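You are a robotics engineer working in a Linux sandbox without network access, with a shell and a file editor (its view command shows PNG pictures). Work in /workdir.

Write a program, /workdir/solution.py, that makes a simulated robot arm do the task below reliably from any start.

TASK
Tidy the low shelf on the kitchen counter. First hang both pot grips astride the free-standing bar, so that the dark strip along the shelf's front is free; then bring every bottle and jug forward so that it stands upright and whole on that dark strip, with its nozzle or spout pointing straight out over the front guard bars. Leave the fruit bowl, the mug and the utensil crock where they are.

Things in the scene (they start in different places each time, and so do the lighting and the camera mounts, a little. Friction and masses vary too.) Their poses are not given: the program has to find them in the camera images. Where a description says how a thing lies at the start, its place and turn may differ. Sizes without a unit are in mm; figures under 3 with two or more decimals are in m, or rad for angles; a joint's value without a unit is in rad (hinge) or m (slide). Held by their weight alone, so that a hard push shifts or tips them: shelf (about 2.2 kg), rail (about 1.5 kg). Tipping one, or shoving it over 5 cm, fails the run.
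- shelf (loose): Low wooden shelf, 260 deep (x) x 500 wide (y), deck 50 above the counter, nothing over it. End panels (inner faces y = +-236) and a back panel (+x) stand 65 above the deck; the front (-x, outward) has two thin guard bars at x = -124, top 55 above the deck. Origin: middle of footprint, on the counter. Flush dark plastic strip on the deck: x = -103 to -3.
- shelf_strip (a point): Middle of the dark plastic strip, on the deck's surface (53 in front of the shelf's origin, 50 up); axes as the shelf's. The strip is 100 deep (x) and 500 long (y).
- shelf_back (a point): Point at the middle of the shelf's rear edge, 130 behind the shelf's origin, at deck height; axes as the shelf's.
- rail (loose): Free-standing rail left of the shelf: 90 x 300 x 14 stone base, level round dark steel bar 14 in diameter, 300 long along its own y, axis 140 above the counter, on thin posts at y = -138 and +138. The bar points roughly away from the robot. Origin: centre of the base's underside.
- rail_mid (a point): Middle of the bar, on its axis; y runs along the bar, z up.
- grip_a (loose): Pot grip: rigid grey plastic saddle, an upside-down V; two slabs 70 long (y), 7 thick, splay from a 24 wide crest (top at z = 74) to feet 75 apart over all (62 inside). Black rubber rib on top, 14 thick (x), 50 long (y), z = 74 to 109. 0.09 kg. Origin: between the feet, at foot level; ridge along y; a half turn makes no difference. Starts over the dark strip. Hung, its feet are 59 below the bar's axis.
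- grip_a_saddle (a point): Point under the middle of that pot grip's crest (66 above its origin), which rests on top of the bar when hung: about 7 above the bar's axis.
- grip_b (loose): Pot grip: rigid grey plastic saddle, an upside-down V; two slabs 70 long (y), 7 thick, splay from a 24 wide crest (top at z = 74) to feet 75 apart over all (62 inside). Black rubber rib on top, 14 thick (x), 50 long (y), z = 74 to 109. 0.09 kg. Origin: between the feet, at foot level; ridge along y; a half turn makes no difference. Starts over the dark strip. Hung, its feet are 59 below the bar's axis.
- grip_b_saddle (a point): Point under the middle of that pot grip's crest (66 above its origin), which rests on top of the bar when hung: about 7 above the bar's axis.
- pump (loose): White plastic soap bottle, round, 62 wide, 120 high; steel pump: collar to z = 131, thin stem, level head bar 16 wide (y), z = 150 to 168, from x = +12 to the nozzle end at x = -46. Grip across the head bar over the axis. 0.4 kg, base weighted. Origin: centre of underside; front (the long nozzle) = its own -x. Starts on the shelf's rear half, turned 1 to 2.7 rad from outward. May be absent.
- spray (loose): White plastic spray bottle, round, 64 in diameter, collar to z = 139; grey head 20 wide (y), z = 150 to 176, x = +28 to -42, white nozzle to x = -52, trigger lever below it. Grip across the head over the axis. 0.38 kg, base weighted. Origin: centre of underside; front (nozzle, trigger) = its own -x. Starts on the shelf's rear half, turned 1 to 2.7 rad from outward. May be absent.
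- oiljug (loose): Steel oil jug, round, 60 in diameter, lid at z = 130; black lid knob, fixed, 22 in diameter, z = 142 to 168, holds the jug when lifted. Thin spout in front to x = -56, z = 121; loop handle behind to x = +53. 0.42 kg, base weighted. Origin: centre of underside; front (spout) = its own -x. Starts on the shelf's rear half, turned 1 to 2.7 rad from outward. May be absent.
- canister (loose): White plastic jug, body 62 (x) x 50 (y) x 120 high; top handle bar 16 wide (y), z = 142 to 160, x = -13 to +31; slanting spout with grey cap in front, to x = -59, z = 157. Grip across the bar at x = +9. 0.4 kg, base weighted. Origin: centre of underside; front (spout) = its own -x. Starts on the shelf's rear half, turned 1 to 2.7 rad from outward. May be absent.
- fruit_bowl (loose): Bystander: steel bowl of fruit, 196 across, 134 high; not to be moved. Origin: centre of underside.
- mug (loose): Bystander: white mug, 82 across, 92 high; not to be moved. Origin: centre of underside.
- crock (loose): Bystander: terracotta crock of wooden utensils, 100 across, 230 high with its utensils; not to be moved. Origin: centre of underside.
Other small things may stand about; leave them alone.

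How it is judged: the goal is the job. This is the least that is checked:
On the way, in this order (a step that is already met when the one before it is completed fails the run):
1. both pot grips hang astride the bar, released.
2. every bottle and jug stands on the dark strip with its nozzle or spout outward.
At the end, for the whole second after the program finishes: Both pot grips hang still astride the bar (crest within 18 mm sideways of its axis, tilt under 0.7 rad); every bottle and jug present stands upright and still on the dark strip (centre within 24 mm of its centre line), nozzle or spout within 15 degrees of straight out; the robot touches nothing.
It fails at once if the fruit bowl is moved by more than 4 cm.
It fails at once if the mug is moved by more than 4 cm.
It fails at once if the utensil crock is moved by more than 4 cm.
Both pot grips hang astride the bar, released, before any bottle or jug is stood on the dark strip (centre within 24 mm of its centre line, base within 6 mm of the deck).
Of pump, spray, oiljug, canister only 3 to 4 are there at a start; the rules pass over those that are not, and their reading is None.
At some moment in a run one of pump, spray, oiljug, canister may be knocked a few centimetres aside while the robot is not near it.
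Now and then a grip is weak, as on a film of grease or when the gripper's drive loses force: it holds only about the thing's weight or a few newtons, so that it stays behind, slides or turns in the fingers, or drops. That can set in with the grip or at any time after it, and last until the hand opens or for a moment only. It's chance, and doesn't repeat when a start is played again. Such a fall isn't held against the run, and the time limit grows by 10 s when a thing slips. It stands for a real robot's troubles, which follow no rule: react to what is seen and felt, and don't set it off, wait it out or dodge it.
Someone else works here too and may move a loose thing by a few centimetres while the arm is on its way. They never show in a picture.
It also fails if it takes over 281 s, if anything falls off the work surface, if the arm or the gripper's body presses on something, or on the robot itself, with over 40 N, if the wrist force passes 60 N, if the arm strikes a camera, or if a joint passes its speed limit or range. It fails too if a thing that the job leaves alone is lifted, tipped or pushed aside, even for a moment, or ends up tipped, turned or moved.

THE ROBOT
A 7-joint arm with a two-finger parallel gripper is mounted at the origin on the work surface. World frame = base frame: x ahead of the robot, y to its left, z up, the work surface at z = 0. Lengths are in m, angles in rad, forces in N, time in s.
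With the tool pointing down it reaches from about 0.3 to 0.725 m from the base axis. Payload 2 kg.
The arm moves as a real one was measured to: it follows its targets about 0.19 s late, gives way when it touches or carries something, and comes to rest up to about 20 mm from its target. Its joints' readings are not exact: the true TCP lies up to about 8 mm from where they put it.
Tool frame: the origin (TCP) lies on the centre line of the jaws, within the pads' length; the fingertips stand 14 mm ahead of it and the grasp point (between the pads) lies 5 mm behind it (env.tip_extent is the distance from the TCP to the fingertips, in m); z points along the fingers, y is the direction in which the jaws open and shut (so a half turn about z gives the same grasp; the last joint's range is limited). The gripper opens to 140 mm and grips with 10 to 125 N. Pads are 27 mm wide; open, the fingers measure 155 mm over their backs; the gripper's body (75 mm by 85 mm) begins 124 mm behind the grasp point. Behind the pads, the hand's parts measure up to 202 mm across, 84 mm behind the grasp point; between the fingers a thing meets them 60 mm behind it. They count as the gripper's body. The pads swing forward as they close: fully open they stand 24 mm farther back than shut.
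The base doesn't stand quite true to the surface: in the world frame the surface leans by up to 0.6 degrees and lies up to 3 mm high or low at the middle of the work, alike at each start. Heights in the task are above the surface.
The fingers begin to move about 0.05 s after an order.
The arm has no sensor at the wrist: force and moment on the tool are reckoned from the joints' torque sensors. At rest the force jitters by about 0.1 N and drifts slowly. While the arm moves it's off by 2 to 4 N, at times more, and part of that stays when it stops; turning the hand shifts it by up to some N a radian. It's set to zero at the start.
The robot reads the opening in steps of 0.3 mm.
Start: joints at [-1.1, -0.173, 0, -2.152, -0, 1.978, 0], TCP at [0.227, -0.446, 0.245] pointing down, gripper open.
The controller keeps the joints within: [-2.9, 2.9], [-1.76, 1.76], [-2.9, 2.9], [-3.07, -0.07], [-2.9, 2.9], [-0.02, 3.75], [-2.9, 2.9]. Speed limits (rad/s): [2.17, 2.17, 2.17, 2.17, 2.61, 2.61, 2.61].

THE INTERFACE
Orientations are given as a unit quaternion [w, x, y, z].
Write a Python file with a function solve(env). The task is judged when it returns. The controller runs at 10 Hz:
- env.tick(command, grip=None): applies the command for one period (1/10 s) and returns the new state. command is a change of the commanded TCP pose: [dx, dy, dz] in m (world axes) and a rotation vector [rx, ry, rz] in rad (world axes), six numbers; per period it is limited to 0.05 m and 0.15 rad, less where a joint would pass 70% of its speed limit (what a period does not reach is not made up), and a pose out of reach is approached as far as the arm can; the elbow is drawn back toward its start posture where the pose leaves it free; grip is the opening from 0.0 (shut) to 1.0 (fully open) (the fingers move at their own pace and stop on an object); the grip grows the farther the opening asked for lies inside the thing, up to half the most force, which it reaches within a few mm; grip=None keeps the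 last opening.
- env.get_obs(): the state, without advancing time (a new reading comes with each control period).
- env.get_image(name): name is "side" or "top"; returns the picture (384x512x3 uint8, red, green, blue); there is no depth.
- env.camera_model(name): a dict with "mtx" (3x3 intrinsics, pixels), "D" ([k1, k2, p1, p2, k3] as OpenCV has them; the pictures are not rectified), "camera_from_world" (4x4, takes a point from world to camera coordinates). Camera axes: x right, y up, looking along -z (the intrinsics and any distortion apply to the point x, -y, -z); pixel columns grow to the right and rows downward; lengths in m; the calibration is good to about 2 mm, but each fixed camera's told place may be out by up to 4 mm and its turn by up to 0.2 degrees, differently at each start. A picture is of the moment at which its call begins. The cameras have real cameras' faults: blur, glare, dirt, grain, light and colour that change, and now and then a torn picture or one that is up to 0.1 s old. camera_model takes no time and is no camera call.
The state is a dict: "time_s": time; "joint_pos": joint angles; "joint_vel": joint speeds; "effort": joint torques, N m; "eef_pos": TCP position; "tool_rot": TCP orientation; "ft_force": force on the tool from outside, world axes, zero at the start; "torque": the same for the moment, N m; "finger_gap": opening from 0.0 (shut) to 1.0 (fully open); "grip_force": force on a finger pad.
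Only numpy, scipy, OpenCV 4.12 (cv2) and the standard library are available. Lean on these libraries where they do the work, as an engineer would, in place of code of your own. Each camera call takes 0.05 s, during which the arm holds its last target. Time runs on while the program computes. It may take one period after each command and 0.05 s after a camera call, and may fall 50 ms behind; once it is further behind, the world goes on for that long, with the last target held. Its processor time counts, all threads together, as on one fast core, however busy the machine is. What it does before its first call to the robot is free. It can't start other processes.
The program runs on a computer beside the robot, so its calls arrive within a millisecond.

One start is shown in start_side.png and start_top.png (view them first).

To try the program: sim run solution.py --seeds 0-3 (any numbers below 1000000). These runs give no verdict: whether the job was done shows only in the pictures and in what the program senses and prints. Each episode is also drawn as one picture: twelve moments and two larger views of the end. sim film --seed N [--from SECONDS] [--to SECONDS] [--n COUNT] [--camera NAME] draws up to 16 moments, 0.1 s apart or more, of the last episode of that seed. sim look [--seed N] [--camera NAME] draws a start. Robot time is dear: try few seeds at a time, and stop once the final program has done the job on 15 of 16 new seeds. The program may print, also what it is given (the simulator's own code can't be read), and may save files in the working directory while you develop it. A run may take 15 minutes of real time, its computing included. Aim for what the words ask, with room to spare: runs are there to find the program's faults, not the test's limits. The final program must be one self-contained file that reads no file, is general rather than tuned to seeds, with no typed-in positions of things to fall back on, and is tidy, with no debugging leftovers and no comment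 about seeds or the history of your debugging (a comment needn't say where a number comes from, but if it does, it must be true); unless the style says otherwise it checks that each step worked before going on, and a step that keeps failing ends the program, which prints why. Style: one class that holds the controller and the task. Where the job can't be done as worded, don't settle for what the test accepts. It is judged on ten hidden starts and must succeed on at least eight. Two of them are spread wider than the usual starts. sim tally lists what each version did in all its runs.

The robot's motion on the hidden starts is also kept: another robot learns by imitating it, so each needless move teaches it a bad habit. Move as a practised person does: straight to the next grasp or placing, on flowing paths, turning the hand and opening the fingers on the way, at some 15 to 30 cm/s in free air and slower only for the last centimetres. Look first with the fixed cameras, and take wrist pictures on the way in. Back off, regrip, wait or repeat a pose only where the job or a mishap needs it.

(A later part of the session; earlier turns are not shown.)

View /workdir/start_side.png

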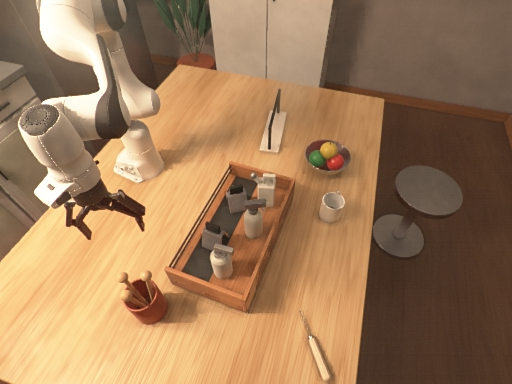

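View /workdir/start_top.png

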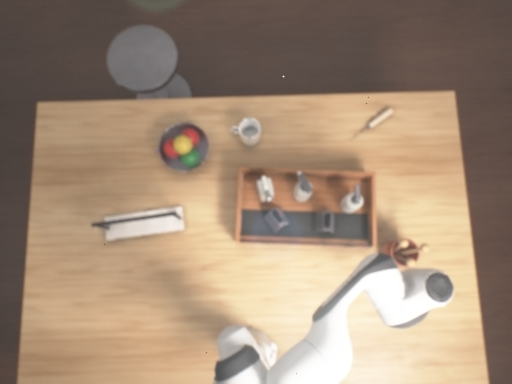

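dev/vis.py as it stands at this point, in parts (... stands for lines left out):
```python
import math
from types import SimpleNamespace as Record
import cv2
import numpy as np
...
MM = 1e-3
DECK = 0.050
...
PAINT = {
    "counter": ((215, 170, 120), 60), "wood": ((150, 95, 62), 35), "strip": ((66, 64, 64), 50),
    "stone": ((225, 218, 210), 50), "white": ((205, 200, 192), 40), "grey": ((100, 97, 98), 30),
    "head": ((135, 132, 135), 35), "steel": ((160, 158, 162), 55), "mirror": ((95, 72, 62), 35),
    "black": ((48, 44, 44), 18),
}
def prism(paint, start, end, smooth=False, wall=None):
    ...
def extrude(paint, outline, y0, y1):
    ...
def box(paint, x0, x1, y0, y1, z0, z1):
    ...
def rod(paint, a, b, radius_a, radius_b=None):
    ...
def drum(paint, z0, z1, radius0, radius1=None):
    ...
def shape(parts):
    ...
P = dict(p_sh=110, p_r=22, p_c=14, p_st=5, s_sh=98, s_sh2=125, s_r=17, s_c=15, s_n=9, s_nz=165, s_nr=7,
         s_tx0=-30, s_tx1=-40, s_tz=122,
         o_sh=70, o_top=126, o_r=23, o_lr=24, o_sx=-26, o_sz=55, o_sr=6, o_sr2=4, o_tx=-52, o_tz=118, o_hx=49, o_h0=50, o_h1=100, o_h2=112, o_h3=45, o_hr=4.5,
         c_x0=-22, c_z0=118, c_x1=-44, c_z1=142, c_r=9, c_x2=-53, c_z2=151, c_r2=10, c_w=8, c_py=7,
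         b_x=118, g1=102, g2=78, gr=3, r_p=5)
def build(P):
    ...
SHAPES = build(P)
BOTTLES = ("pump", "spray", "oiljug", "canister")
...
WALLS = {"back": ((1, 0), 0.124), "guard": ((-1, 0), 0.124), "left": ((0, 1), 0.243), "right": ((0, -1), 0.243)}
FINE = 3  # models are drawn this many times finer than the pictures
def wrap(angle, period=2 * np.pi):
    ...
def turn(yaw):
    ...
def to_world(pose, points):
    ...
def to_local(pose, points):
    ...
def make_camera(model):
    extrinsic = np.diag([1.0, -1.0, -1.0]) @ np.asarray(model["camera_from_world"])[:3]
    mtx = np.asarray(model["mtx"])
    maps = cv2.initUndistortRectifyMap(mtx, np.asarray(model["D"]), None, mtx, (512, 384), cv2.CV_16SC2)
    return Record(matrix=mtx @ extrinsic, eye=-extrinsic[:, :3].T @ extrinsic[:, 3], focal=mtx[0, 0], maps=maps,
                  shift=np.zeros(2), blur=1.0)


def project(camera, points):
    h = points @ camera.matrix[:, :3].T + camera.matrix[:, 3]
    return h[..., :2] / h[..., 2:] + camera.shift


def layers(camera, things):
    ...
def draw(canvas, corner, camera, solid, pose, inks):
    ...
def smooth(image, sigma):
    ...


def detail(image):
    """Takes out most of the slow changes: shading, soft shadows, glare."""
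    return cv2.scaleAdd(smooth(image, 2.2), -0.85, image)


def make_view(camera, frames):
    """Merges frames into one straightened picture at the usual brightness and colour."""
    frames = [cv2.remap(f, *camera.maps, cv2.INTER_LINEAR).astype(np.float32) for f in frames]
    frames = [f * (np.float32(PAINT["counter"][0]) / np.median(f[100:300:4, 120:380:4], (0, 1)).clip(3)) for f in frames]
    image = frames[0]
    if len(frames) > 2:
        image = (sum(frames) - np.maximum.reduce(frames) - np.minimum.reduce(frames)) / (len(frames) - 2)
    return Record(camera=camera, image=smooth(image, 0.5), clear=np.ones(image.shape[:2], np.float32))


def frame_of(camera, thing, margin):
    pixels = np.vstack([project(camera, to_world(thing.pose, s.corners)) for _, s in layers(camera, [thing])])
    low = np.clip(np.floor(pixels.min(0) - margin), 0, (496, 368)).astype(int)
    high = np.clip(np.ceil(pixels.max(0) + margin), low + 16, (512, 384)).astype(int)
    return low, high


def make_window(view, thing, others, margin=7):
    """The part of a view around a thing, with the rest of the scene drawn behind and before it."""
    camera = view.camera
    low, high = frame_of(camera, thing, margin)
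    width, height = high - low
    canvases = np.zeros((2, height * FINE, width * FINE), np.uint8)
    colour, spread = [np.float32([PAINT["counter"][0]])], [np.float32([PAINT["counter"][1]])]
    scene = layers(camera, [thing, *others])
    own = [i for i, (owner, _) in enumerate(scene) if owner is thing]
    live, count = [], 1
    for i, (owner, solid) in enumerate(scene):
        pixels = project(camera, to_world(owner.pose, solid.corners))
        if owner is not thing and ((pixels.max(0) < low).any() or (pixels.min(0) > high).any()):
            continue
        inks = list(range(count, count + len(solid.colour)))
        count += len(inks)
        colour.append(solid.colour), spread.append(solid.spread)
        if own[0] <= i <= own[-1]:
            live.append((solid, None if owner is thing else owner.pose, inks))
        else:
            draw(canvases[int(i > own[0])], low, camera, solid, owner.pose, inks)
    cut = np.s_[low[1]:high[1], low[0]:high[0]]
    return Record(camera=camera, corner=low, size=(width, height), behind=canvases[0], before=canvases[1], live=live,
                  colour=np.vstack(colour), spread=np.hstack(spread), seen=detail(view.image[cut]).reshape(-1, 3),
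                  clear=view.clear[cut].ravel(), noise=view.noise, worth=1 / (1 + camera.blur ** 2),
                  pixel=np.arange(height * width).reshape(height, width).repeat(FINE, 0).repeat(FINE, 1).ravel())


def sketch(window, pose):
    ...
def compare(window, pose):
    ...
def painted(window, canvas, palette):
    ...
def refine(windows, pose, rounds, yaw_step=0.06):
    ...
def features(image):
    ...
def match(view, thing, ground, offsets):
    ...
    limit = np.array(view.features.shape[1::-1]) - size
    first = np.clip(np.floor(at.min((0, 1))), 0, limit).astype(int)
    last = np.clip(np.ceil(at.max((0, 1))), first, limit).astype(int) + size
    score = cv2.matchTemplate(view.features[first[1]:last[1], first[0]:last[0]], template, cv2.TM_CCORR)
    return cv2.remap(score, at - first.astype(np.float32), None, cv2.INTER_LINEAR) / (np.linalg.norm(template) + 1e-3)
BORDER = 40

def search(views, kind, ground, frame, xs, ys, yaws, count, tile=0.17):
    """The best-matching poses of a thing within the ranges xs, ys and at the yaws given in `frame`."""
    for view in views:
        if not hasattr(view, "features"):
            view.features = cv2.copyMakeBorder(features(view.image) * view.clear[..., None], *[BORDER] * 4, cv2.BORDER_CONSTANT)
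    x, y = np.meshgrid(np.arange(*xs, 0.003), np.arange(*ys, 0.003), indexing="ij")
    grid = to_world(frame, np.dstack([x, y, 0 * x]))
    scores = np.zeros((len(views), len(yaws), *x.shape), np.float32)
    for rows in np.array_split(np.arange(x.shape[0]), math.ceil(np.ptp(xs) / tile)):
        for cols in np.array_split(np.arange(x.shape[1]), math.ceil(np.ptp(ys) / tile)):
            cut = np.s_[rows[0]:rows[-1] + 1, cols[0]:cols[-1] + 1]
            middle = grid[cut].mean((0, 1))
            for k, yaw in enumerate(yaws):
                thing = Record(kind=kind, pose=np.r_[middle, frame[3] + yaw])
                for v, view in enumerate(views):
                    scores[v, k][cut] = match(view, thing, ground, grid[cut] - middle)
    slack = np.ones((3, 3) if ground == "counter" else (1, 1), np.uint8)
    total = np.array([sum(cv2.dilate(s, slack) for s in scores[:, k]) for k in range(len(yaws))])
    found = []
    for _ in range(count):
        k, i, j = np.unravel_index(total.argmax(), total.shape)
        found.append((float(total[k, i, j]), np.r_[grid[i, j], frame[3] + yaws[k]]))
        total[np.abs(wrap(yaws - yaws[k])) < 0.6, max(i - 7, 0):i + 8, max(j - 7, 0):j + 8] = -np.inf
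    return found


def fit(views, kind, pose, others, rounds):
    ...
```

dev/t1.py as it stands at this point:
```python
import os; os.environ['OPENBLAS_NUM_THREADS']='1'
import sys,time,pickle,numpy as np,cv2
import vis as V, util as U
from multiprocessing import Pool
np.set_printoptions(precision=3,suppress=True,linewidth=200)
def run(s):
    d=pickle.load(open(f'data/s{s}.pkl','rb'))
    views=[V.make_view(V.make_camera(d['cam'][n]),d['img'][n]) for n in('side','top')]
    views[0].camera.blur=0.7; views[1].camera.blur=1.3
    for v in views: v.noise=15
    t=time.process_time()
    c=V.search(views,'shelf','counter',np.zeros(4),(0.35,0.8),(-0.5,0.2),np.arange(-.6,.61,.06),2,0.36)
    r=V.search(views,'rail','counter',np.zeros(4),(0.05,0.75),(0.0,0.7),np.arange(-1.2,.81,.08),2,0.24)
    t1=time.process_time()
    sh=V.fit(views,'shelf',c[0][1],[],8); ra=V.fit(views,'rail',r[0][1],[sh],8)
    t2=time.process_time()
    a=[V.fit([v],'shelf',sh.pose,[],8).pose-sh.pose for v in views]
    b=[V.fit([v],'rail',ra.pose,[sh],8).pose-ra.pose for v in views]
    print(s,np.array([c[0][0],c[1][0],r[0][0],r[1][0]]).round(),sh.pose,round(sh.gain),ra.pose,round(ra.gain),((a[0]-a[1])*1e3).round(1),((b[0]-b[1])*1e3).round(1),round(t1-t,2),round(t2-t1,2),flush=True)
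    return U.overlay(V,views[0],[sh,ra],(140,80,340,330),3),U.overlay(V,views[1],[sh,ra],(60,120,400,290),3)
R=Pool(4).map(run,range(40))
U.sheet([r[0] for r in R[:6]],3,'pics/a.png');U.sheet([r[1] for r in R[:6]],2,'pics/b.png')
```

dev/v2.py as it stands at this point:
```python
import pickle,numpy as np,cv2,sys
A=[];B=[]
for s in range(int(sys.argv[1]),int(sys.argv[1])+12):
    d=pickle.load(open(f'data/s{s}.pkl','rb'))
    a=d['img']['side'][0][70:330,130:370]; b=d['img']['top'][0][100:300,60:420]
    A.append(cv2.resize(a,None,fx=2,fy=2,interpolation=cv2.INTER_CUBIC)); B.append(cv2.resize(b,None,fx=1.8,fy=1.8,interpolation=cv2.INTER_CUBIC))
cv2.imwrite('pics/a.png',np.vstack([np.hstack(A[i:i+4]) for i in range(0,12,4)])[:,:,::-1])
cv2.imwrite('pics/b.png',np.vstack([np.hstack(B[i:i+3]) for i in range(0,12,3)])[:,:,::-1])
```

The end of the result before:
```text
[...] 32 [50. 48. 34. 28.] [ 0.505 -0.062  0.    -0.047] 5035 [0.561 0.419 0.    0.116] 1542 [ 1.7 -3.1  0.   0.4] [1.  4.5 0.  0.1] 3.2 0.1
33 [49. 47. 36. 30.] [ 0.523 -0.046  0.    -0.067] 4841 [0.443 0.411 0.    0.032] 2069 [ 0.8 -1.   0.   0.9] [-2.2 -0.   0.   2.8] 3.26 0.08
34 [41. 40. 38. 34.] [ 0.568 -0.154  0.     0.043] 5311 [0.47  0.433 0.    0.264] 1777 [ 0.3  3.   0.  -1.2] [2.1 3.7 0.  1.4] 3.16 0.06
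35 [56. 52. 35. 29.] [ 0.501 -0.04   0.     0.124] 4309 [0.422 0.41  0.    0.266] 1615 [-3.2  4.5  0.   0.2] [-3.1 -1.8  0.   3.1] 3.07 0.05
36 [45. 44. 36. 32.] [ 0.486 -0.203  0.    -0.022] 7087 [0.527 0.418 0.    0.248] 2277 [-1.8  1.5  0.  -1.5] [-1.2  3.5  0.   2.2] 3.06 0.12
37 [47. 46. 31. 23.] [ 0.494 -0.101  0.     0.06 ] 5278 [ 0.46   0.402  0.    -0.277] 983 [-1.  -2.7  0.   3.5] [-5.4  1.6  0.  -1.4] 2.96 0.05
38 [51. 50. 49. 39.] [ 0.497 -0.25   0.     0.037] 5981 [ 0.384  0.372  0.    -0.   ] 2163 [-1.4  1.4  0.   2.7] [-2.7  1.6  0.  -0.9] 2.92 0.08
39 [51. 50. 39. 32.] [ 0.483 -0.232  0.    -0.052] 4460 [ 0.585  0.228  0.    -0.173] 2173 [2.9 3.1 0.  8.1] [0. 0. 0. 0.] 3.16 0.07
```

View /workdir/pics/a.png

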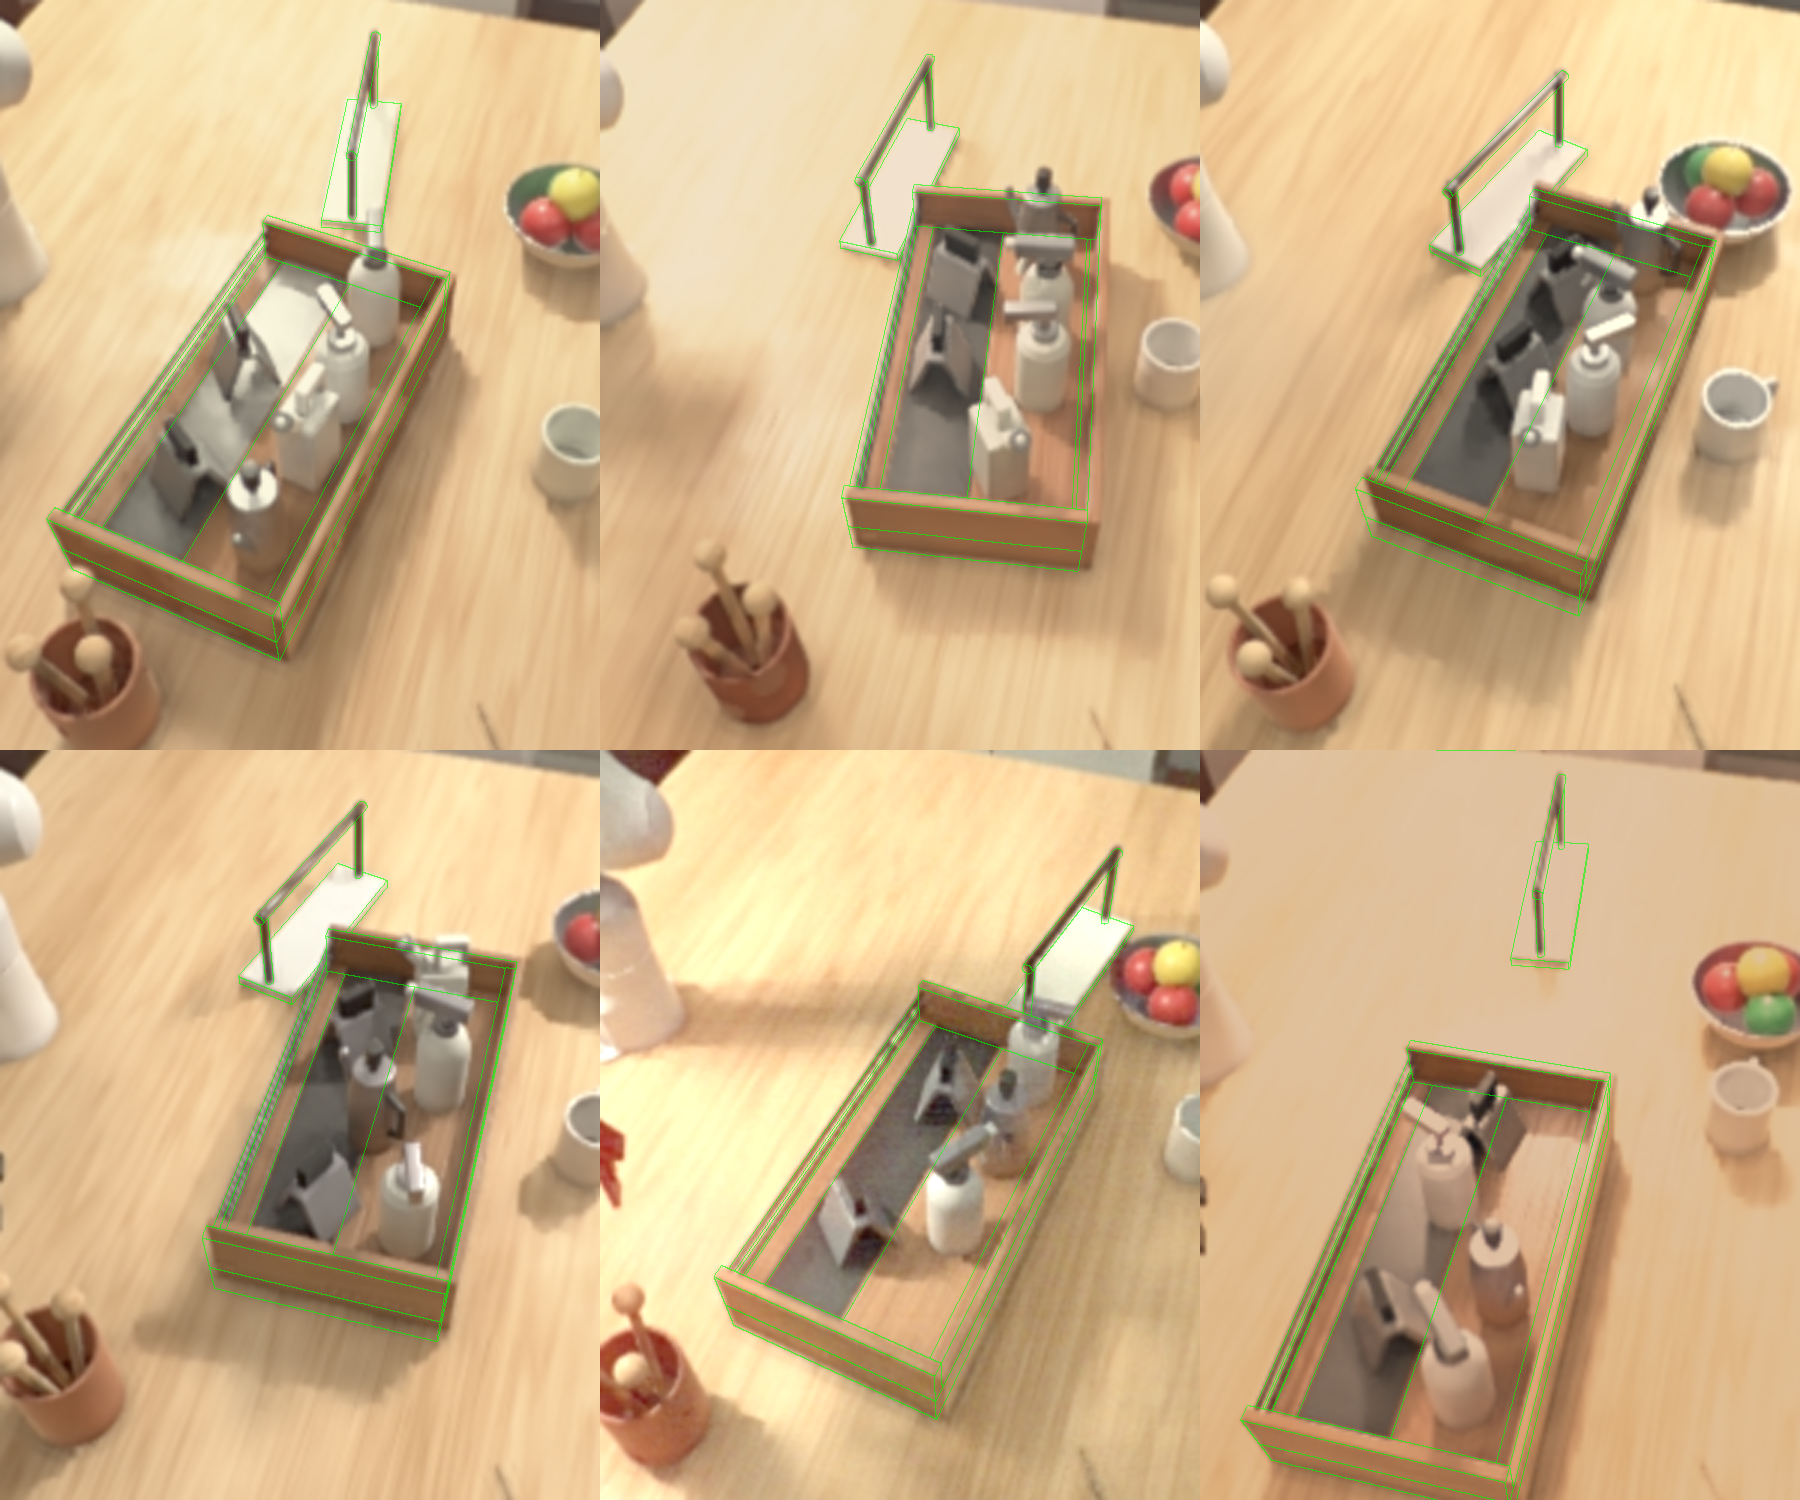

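```bash
cd /workdir; python3 - <<'E'
s=open('dev/vis.py').read()
a=s.index('def make_view'); b=s.index('def make_window')
s=s[:a]+'''def make_view(camera, frames):
    """Merges frames into one straightened picture."""
    frames = [cv2.remap(f, *camera.maps, cv2.INTER_CUBIC).astype(np.float32) for f in frames]
    frames = [f * np.float32(120 / f[::4, ::4].mean()) for f in frames]
    image = frames[0]
    if len(frames) > 2:
        image = (sum(frames) - np.maximum.reduce(frames) - np.minimum.reduce(frames)) / (len(frames) - 2)
    return Record(camera=camera, image=smooth(image, 0.5), clear=np.ones(image.shape[:2], np.float32), noise=15.0)


def halved(view):
    camera = Record(matrix=np.diag([0.5, 0.5, 1]) @ view.camera.matrix, eye=view.camera.eye, blur=0.7)
    return Record(camera=camera, image=cv2.pyrDown(view.image), clear=cv2.pyrDown(view.clear), noise=view.noise)


def balance(view, shelf):
    """Scales the colours so that the shelf's wood has its usual colour, and measures the grain."""
    x, y = np.meshgrid(np.linspace(0.005, 0.11, 12), np.linspace(-0.22, 0.22, 40))
    u, v = project(view.camera, to_world(shelf.pose, np.dstack([x, y, 0 * x + DECK]))).reshape(-1, 2).astype(int).T
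    deck = view.image[v, u] + 1
    warmth = deck[:, 0] / deck[:, 2]
    view.image *= np.float32(PAINT["wood"][0]) / np.median(deck[warmth > np.median(warmth)], 0)
    area = view.image[v.min():v.max(), u.min():u.max()]
    view.grain = np.median(np.linalg.norm(area - cv2.medianBlur(area, 3), axis=2))
    view.noise = math.hypot(NOISE, 3 * view.grain)
NOISE=12

def frame_of(view, thing, margin):
    camera, size = view.camera, np.array(view.clear.shape[::-1])
    pixels = np.vstack([project(camera, to_world(thing.pose, s.corners)) for _, s in layers(camera, [thing])])
    low = np.clip(np.floor(pixels.min(0) - margin), 0, size - 16).astype(int)
    high = np.clip(np.ceil(pixels.max(0) + margin), low + 16, size).astype(int)
    return low, high


'''+s[b:]
s=s.replace('frame_of(camera, thing','frame_of(view, thing').replace(' + camera.shift','').replace('shift=np.zeros(2), ','')
s=s.replace("count, tile=0.17)","count, tile=0.17, step=0.003)").replace("np.arange(*xs, 0.003), np.arange(*ys, 0.003)","np.arange(*xs, step), np.arange(*ys, step)")
s=s.replace('''    slack = np.ones((3, 3) if ground == "counter" else (1, 1), np.uint8)
    total = np.array([sum(cv2.dilate(s, slack) for s in scores[:, k]) for k in range(len(yaws))])
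''','    total = scores.sum(0)\n')
s+='''

def find_furniture(views, kind, xs, ys, yaws, others):
    coarse = [halved(v) for v in views]
    (_, pose), = search(coarse, kind, "counter", np.zeros(4), xs, ys, yaws, 1, 0.36, 0.007)
    (_, pose), = search(coarse, kind, "counter", pose, (-0.04, 0.04), (-0.05, 0.05), np.arange(-0.12, 0.13, 0.03), 1)
    return fit(views, kind, fit(coarse, kind, pose, others, 6).pose, others, 4)


def align_cameras(views, shelf, others):
    """Moves both camera models so that they agree on the shelf, at the mean of where each sees it."""
    poses = [fit([view], "shelf", shelf.pose, others, 8).pose for view in views]
    shelf.pose = np.mean(poses, 0)
    for view, pose in zip(views, poses):
        camera = view.camera
        rotation = turn(pose[3] - shelf.pose[3])
        offset = pose[:3] - rotation @ shelf.pose[:3]
        camera.matrix = camera.matrix @ np.block([[rotation, offset[:, None]], [0, 0, 0, 1]])
        camera.eye = (camera.eye - offset) @ rotation

import time
def survey(views, log):
    t=[time.process_time()]
    shelf = find_furniture(views, "shelf", (0.36, 0.72), (-0.48, 0.22), np.arange(-0.5, 0.51, 0.1), [])
    for view in views:
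        balance(view, shelf)
    align_cameras(views, shelf, [])
    rail = find_furniture(views, "rail", (0.1, 0.75), (0.05, 0.7), np.arange(-0.9, 0.91, 0.12), [shelf])
    t.append(time.process_time())
    deck = shelf.pose + (0, 0, DECK, 0)
    things = [shelf, rail]
    guesses = []
    for kind in BOTTLES:
        for sc, pose in search(views, kind, "wood", deck, (-0.06, 0.10), (-0.21, 0.21), np.arange(16) * np.pi / 8, 10):
            guesses.append(fit(views, kind, pose, things, 1)); guesses[-1].sc=sc
    for sc, pose in search(views, "grip", "strip", deck, (-0.1, 0.04), (-0.21, 0.21), np.arange(10) * np.pi / 10, 12):
        guesses.append(fit(views, "grip", pose, things, 1)); guesses[-1].sc=sc
    t.append(time.process_time())
    while guesses:
        best = max(guesses, key=lambda g: g.gain)
        thing = fit(views, best.kind, best.pose, things, 6)
        thing.sc=best.sc
        things.append(thing)
        full = best.kind != "grip" or sum(t.kind == "grip" for t in things) == 2
        guesses = [g for g in guesses if math.dist(g.pose[:2], thing.pose[:2]) > 0.055 and not (full and g.kind == best.kind)]
    for thing in things[2:]:
        new = fit(views, thing.kind, thing.pose, [t for t in things if t is not thing], 6)
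        thing.pose, thing.gain = new.pose, new.gain
    t.append(time.process_time())
    log.append(np.diff(t))
    return things
'''
open('dev/vis.py','w').write(s)
E
cat > dev/t2.py <<'E'
import os; os.environ['OPENBLAS_NUM_THREADS']='1'
import sys,time,pickle,numpy as np,cv2
import vis as V, util as U
from multiprocessing import Pool
np.set_printoptions(precision=2,suppress=True,linewidth=200)
def run(s):
    d=pickle.load(open(f'data/s{s}.pkl','rb'))
    views=[V.make_view(V.make_camera(d['cam'][n]),d['img'][n]) for n in('side','top')]
    views[0].camera.blur=0.65; views[1].camera.blur=1.3
    log=[]; T=V.survey(views,log); sh=T[0]
    print(s,log[0],'%.1f %.1f'%(views[0].noise,views[1].noise),' | '.join('%s %d %d %.2f g%d s%d'%(t.kind[:3],*(V.to_local(sh.pose,t.pose[:3])[:2]*1e3),V.wrap(t.pose[3]-sh.pose[3]),t.gain,t.sc) for t in sorted(T[2:],key=lambda t:t.kind)),flush=True)
    for v in views: del v.features; v.camera.maps=None
    pickle.dump((views,T),open(f'data/f{s}.pkl','wb'))
Pool(4).map(run,range(int(sys.argv[1]),int(sys.argv[2])))
E
cat > dev/show.py <<'E'
import sys,pickle,numpy as np,vis as V,util as U
R=[]
for s in sys.argv[1:]:
    views,T=pickle.load(open(f'data/f{s}.pkl','rb'))
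    u,v=V.project(views[0].camera,T[0].pose[:3]+(0,0,.1)).astype(int)
    a=U.overlay(V,views[0],T,(u-55,v-72,u+50,v+78),5)
    u,v=V.project(views[1].camera,T[0].pose[:3]+(0,0,.1)).astype(int)
    b=np.rot90(U.overlay(V,views[1],T,(u-75,v-45,u+75,v+40),5),-1)
    R.append(np.hstack([a,b]))
U.sheet(R,2,'pics/a.png')
E
python3 dev/t2.py 0 40| sort -n; python3 dev/show.py 0 1 2 3
```

View /workdir/pics/a.png

```text
0 [0.71 1.23 0.11] 12.2 12.0 can 64 -49 1.61 g464 s18 | gri -47 -126 1.02 g273 s14 | gri -64 38 0.80 g371 s11 | oil 60 -165 1.65 g409 s16 | pum 62 46 -0.69 g489 s16 | spr 47 174 -1.13 g471 s12
1 [0.62 1.15 0.09] 12.3 12.0 can 28 -171 -1.15 g542 s15 | gri -58 -23 0.05 g421 s20 | gri -48 114 1.03 g334 s17 | oil 49 180 -0.44 g309 s18 | pum 64 -40 0.31 g249 s21 | spr 64 48 0.01 g412 s21
2 [0.67 1.17 0.09] 12.2 12.4 can 30 -140 1.81 g889 s22 | gri -41 -37 2.80 g269 s16 | gri -32 111 2.61 g207 s12 | oil 49 183 -0.35 g295 s15 | pum 60 -46 -2.29 g576 s23 | spr 47 45 -0.26 g616 s19
3 [0.65 1.15 0.09] 12.3 12.0 can 41 154 0.32 g433 s16 | gri -34 -158 2.75 g489 s19 | gri -50 91 2.41 g232 s13 | oil 2 -43 -3.11 g350 s11 | pum 72 -171 1.90 g343 s21 | spr 68 41 -0.27 g553 s20
4 [0.66 1.21 0.07] 13.3 12.0 gri -37 -106 0.87 g374 s16 | gri -23 111 0.30 g373 s17 | oil 74 58 2.05 g225 s17 | pum 61 179 -3.00 g503 s18 | spr 65 -60 -1.97 g310 s22
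5 [0.65 1.2  0.06] 12.2 12.0 gri -4 159 2.95 g361 s13 | gri -37 -109 0.66 g338 s18 | oil 69 -50 2.36 g497 s21 | pum -20 57 -0.42 g525 s17 | spr 57 -162 -0.82 g687 s25
6 [0.65 1.16 0.07] 12.4 12.5 can 30 -136 -0.37 g651 s21 | gri -58 120 0.13 g422 s19 | gri -61 -14 1.39 g268 s14 | oil 69 140 2.38 g446 s21 | pum 41 21 1.48 g491 s22
7 [0.65 1.18 0.07] 12.1 12.0 can 44 170 -0.42 g842 s20 | gri -55 70 1.82 g317 s16 | gri -47 -111 2.56 g261 s16 | pum 60 -176 1.99 g570 s23 | spr 58 -59 2.30 g515 s23
8 [0.64 1.15 0.08] 12.2 12.5 can 52 70 -3.04 g708 s23 | gri -57 -79 -0.08 g496 s20 | gri -48 96 2.47 g445 s20 | oil 58 -83 -2.71 g445 s21 | pum 56 160 2.02 g636 s21 | spr 66 -169 -1.98 g872 s26
9 [0.69 1.17 0.11] 12.1 12.2 can 36 62 -0.65 g287 s12 | gri -52 -91 0.17 g474 s14 | gri -52 130 2.32 g255 s11 | oil 59 -167 2.29 g411 s17 | pum 47 176 0.99 g389 s10 | spr 48 -50 -0.99 g289 s13
10 [0.69 1.2  0.08] 12.1 12.0 can -18 18 -2.97 g448 s13 | gri -39 -169 -0.02 g262 s18 | gri -45 131 1.28 g101 s11 | oil 68 -163 2.53 g447 s20 | pum 57 168 0.28 g347 s20 | spr 61 -40 1.25 g290 s20
11 [0.69 1.21 0.09] 12.2 12.0 can 56 170 3.12 g558 s16 | gri -37 115 1.23 g478 s15 | gri -43 -107 1.43 g313 s13 | oil 66 -166 1.92 g238 s17 | pum 57 -44 0.84 g331 s18 | spr 54 60 2.06 g351 s14
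12 [0.66 1.22 0.07] 12.1 12.0 can 69 168 -1.45 g791 s16 | gri -35 65 -0.08 g455 s16 | gri -16 -102 0.49 g377 s13 | pum 69 65 -1.97 g728 s20 | spr 72 -171 -1.21 g818 s23
13 [0.68 1.21 0.07] 12.1 12.2 can 45 170 2.03 g515 s17 | gri -57 27 -0.08 g195 s15 | gri -70 144 0.18 g164 s12 | oil 52 -99 2.67 g678 s20 | pum 66 14 1.27 g497 s18
14 [0.65 1.24 0.1 ] 12.1 12.0 can -47 28 1.57 g936 s18 | gri -65 -172 1.33 g323 s14 | gri -28 141 1.67 g323 s13 | oil 33 20 -1.43 g422 s18 | pum 51 -137 2.26 g322 s20 | spr 70 172 -1.80 g533 s21
15 [0.61 1.16 0.06] 12.0 12.0 gri -55 -56 0.36 g277 s16 | gri -60 93 -0.02 g151 s16 | oil 7 -161 0.89 g755 s20 | pum 63 6 -2.15 g485 s20 | spr 45 158 0.17 g425 s18
16 [0.65 1.2  0.09] 12.1 12.1 can 35 74 0.15 g972 s17 | gri -65 130 0.31 g400 s18 | gri -47 -11 2.34 g370 s15 | oil -31 -161 0.81 g251 s14 | pum 34 158 -1.54 g570 s18 | spr 67 -79 -2.76 g704 s21
17 [0.67 1.3  0.1 ] 12.7 12.0 can 39 -86 -2.53 g498 s12 | gri -26 36 2.00 g642 s16 | gri -43 -174 2.54 g291 s14 | oil 53 175 2.38 g253 s12 | pum 68 62 1.99 g408 s16 | spr 72 -169 -2.62 g439 s17
18 [0.65 1.23 0.1 ] 12.2 12.1 can 53 -59 -0.29 g530 s18 | gri -60 -85 1.35 g352 s15 | gri -53 138 2.24 g312 s16 | oil 27 -157 1.98 g469 s19 | pum 51 162 2.02 g416 s19 | spr 51 38 0.57 g523 s16
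19 [0.66 1.19 0.08] 12.1 12.0 can 25 171 0.49 g702 s22 | gri -50 100 2.32 g308 s16 | gri -45 -94 0.32 g230 s17 | oil 34 -174 0.92 g445 s17 | pum 52 -43 0.54 g475 s20
20 [0.64 1.22 0.1 ] 12.3 12.0 can 7 25 0.07 g784 s17 | gri -51 -160 2.85 g334 s19 | gri -52 126 2.69 g310 s12 | oil 62 159 -2.33 g363 s21 | pum -3 -74 -1.81 g726 s14 | spr 57 -157 1.04 g699 s22
21 [0.71 1.22 0.12] 12.7 12.0 can -3 -158 -2.88 g340 s12 | gri -37 107 2.54 g199 s11 | gri -51 -43 0.61 g101 s8 | oil 76 -71 -2.05 g301 s13 | pum 23 22 -3.14 g290 s11 | spr 44 184 2.44 g231 s13
22 [0.66 1.19 0.1 ] 12.2 12.1 can 48 -163 -0.79 g795 s24 | gri -33 54 0.11 g483 s14 | gri -37 -89 1.61 g290 s14 | oil 38 160 2.37 g396 s16 | pum 70 44 -2.11 g589 s21 | spr 58 -54 1.26 g589 s19
23 [0.68 1.26 0.08] 12.2 12.0 can 46 166 0.34 g675 s17 | gri -58 55 1.45 g461 s16 | gri -36 -185 -0.03 g403 s16 | oil 12 -50 1.90 g515 s17 | pum 74 -170 1.59 g551 s22 | spr 52 36 -1.48 g637 s19
24 [0.66 1.19 0.08] 12.1 12.0 can 38 -165 -2.71 g354 s16 | gri -61 -51 1.31 g261 s12 | gri -44 95 2.49 g185 s12 | oil 60 164 1.57 g257 s15 | spr 45 -19 -0.72 g288 s14
25 [0.65 1.2  0.06] 12.1 12.1 can 67 -173 -1.71 g716 s17 | gri -52 -129 2.90 g412 s16 | gri 35 40 2.18 g255 s14 | oil 19 162 -2.78 g525 s15 | pum 66 -58 -2.20 g589 s18
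26 [0.68 1.12 0.07] 12.1 12.0 can 66 -81 0.83 g492 s19 | gri -37 59 2.91 g381 s18 | gri -44 -156 2.70 g297 s17 | pum 8 148 2.60 g591 s19 | spr 70 42 -1.67 g548 s20
27 [0.68 1.2  0.09] 12.5 12.1 can 68 -78 -0.10 g737 s15 | gri -27 -146 2.83 g264 s14 | gri -39 67 2.75 g228 s13 | oil 59 43 1.84 g323 s18 | pum 57 163 -2.34 g517 s22 | spr 69 -167 -2.08 g387 s17
28 [0.64 1.24 0.09] 12.2 12.1 can 41 -163 -0.06 g996 s23 | gri -49 -91 0.38 g391 s16 | gri -34 57 1.35 g314 s14 | oil 68 54 1.08 g439 s17 | pum -20 166 -2.96 g766 s20 | spr 62 -54 0.43 g860 s23
29 [0.65 1.16 0.06] 12.0 12.0 can 46 -171 -2.43 g472 s23 | gri -49 -113 1.99 g255 s15 | gri -18 100 1.22 g176 s13 | pum 64 -37 -1.57 g303 s21 | spr 74 167 -2.38 g491 s20
30 [0.72 1.27 0.1 ] 12.1 12.1 can 29 -154 3.01 g636 s19 | gri -33 89 0.73 g482 s18 | gri 10 -99 1.41 g64 s6 | oil 57 -41 2.62 g437 s19 | pum 71 56 2.15 g387 s19 | spr 65 172 -0.65 g544 s21
31 [0.69 1.21 0.08] 12.1 12.3 can 54 157 1.18 g363 s15 | gri -36 31 0.20 g430 s15 | gri -38 -108 2.71 g241 s14 | pum 70 -180 -1.47 g364 s22 | spr -51 125 -2.58 g610 s17
32 [0.62 1.13 0.07] 12.2 12.1 gri -57 -137 2.15 g274 s16 | gri -47 70 2.85 g248 s15 | oil 5 -55 -1.20 g614 s16 | pum 63 46 -1.81 g536 s19 | spr 58 -176 2.78 g340 s19
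33 [0.68 1.19 0.08] 12.1 12.0 can 43 68 -1.27 g408 s18 | gri -59 70 0.45 g228 s13 | gri -46 -78 0.98 g181 s14 | oil 21 -163 1.47 g495 s17 | pum 66 -58 1.01 g325 s20
34 [0.65 1.2  0.09] 12.1 12.1 can 43 157 -1.63 g604 s20 | gri -34 -128 2.51 g357 s14 | gri -48 41 0.36 g272 s17 | oil 37 -48 2.64 g497 s17 | pum 68 57 2.27 g635 s21 | spr 68 -170 -1.67 g812 s25
35 [0.61 1.11 0.07] 12.2 12.0 can 22 182 -3.11 g516 s18 | gri -39 -125 -0.03 g477 s19 | gri -58 78 1.36 g398 s19 | oil 72 -164 1.18 g351 s19 | pum 66 -46 -0.33 g194 s18 | spr 44 77 -1.11 g269 s17
36 [0.64 1.12 0.09] 12.3 12.1 can 64 58 -0.30 g910 s21 | gri -69 153 1.42 g426 s16 | gri -41 -135 0.98 g357 s16 | oil 33 -55 1.82 g573 s18 | pum 69 -172 1.62 g627 s24 | spr 62 183 2.54 g710 s19
37 [0.64 1.13 0.06] 12.2 12.0 gri -19 -108 1.82 g401 s17 | gri -55 148 1.61 g221 s14 | oil 66 -57 1.54 g532 s20 | pum 39 156 1.96 g496 s19 | spr 2 36 -0.11 g457 s16
38 [0.57 1.19 0.08] 12.1 12.0 can 60 172 0.01 g689 s19 | gri -44 122 0.34 g270 s16 | gri -41 -120 1.14 g157 s14 | oil -35 1 2.01 g286 s14 | pum 43 -169 2.47 g582 s22 | spr 66 8 -2.69 g485 s21
39 [0.61 1.14 0.07] 12.1 12.0 can 62 -175 0.13 g588 s18 | gri -54 -137 2.42 g382 s15 | gri -43 152 1.39 g344 s15 | oil 33 -71 1.17 g580 s18 | pum 53 67 -2.55 g543 s19
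```

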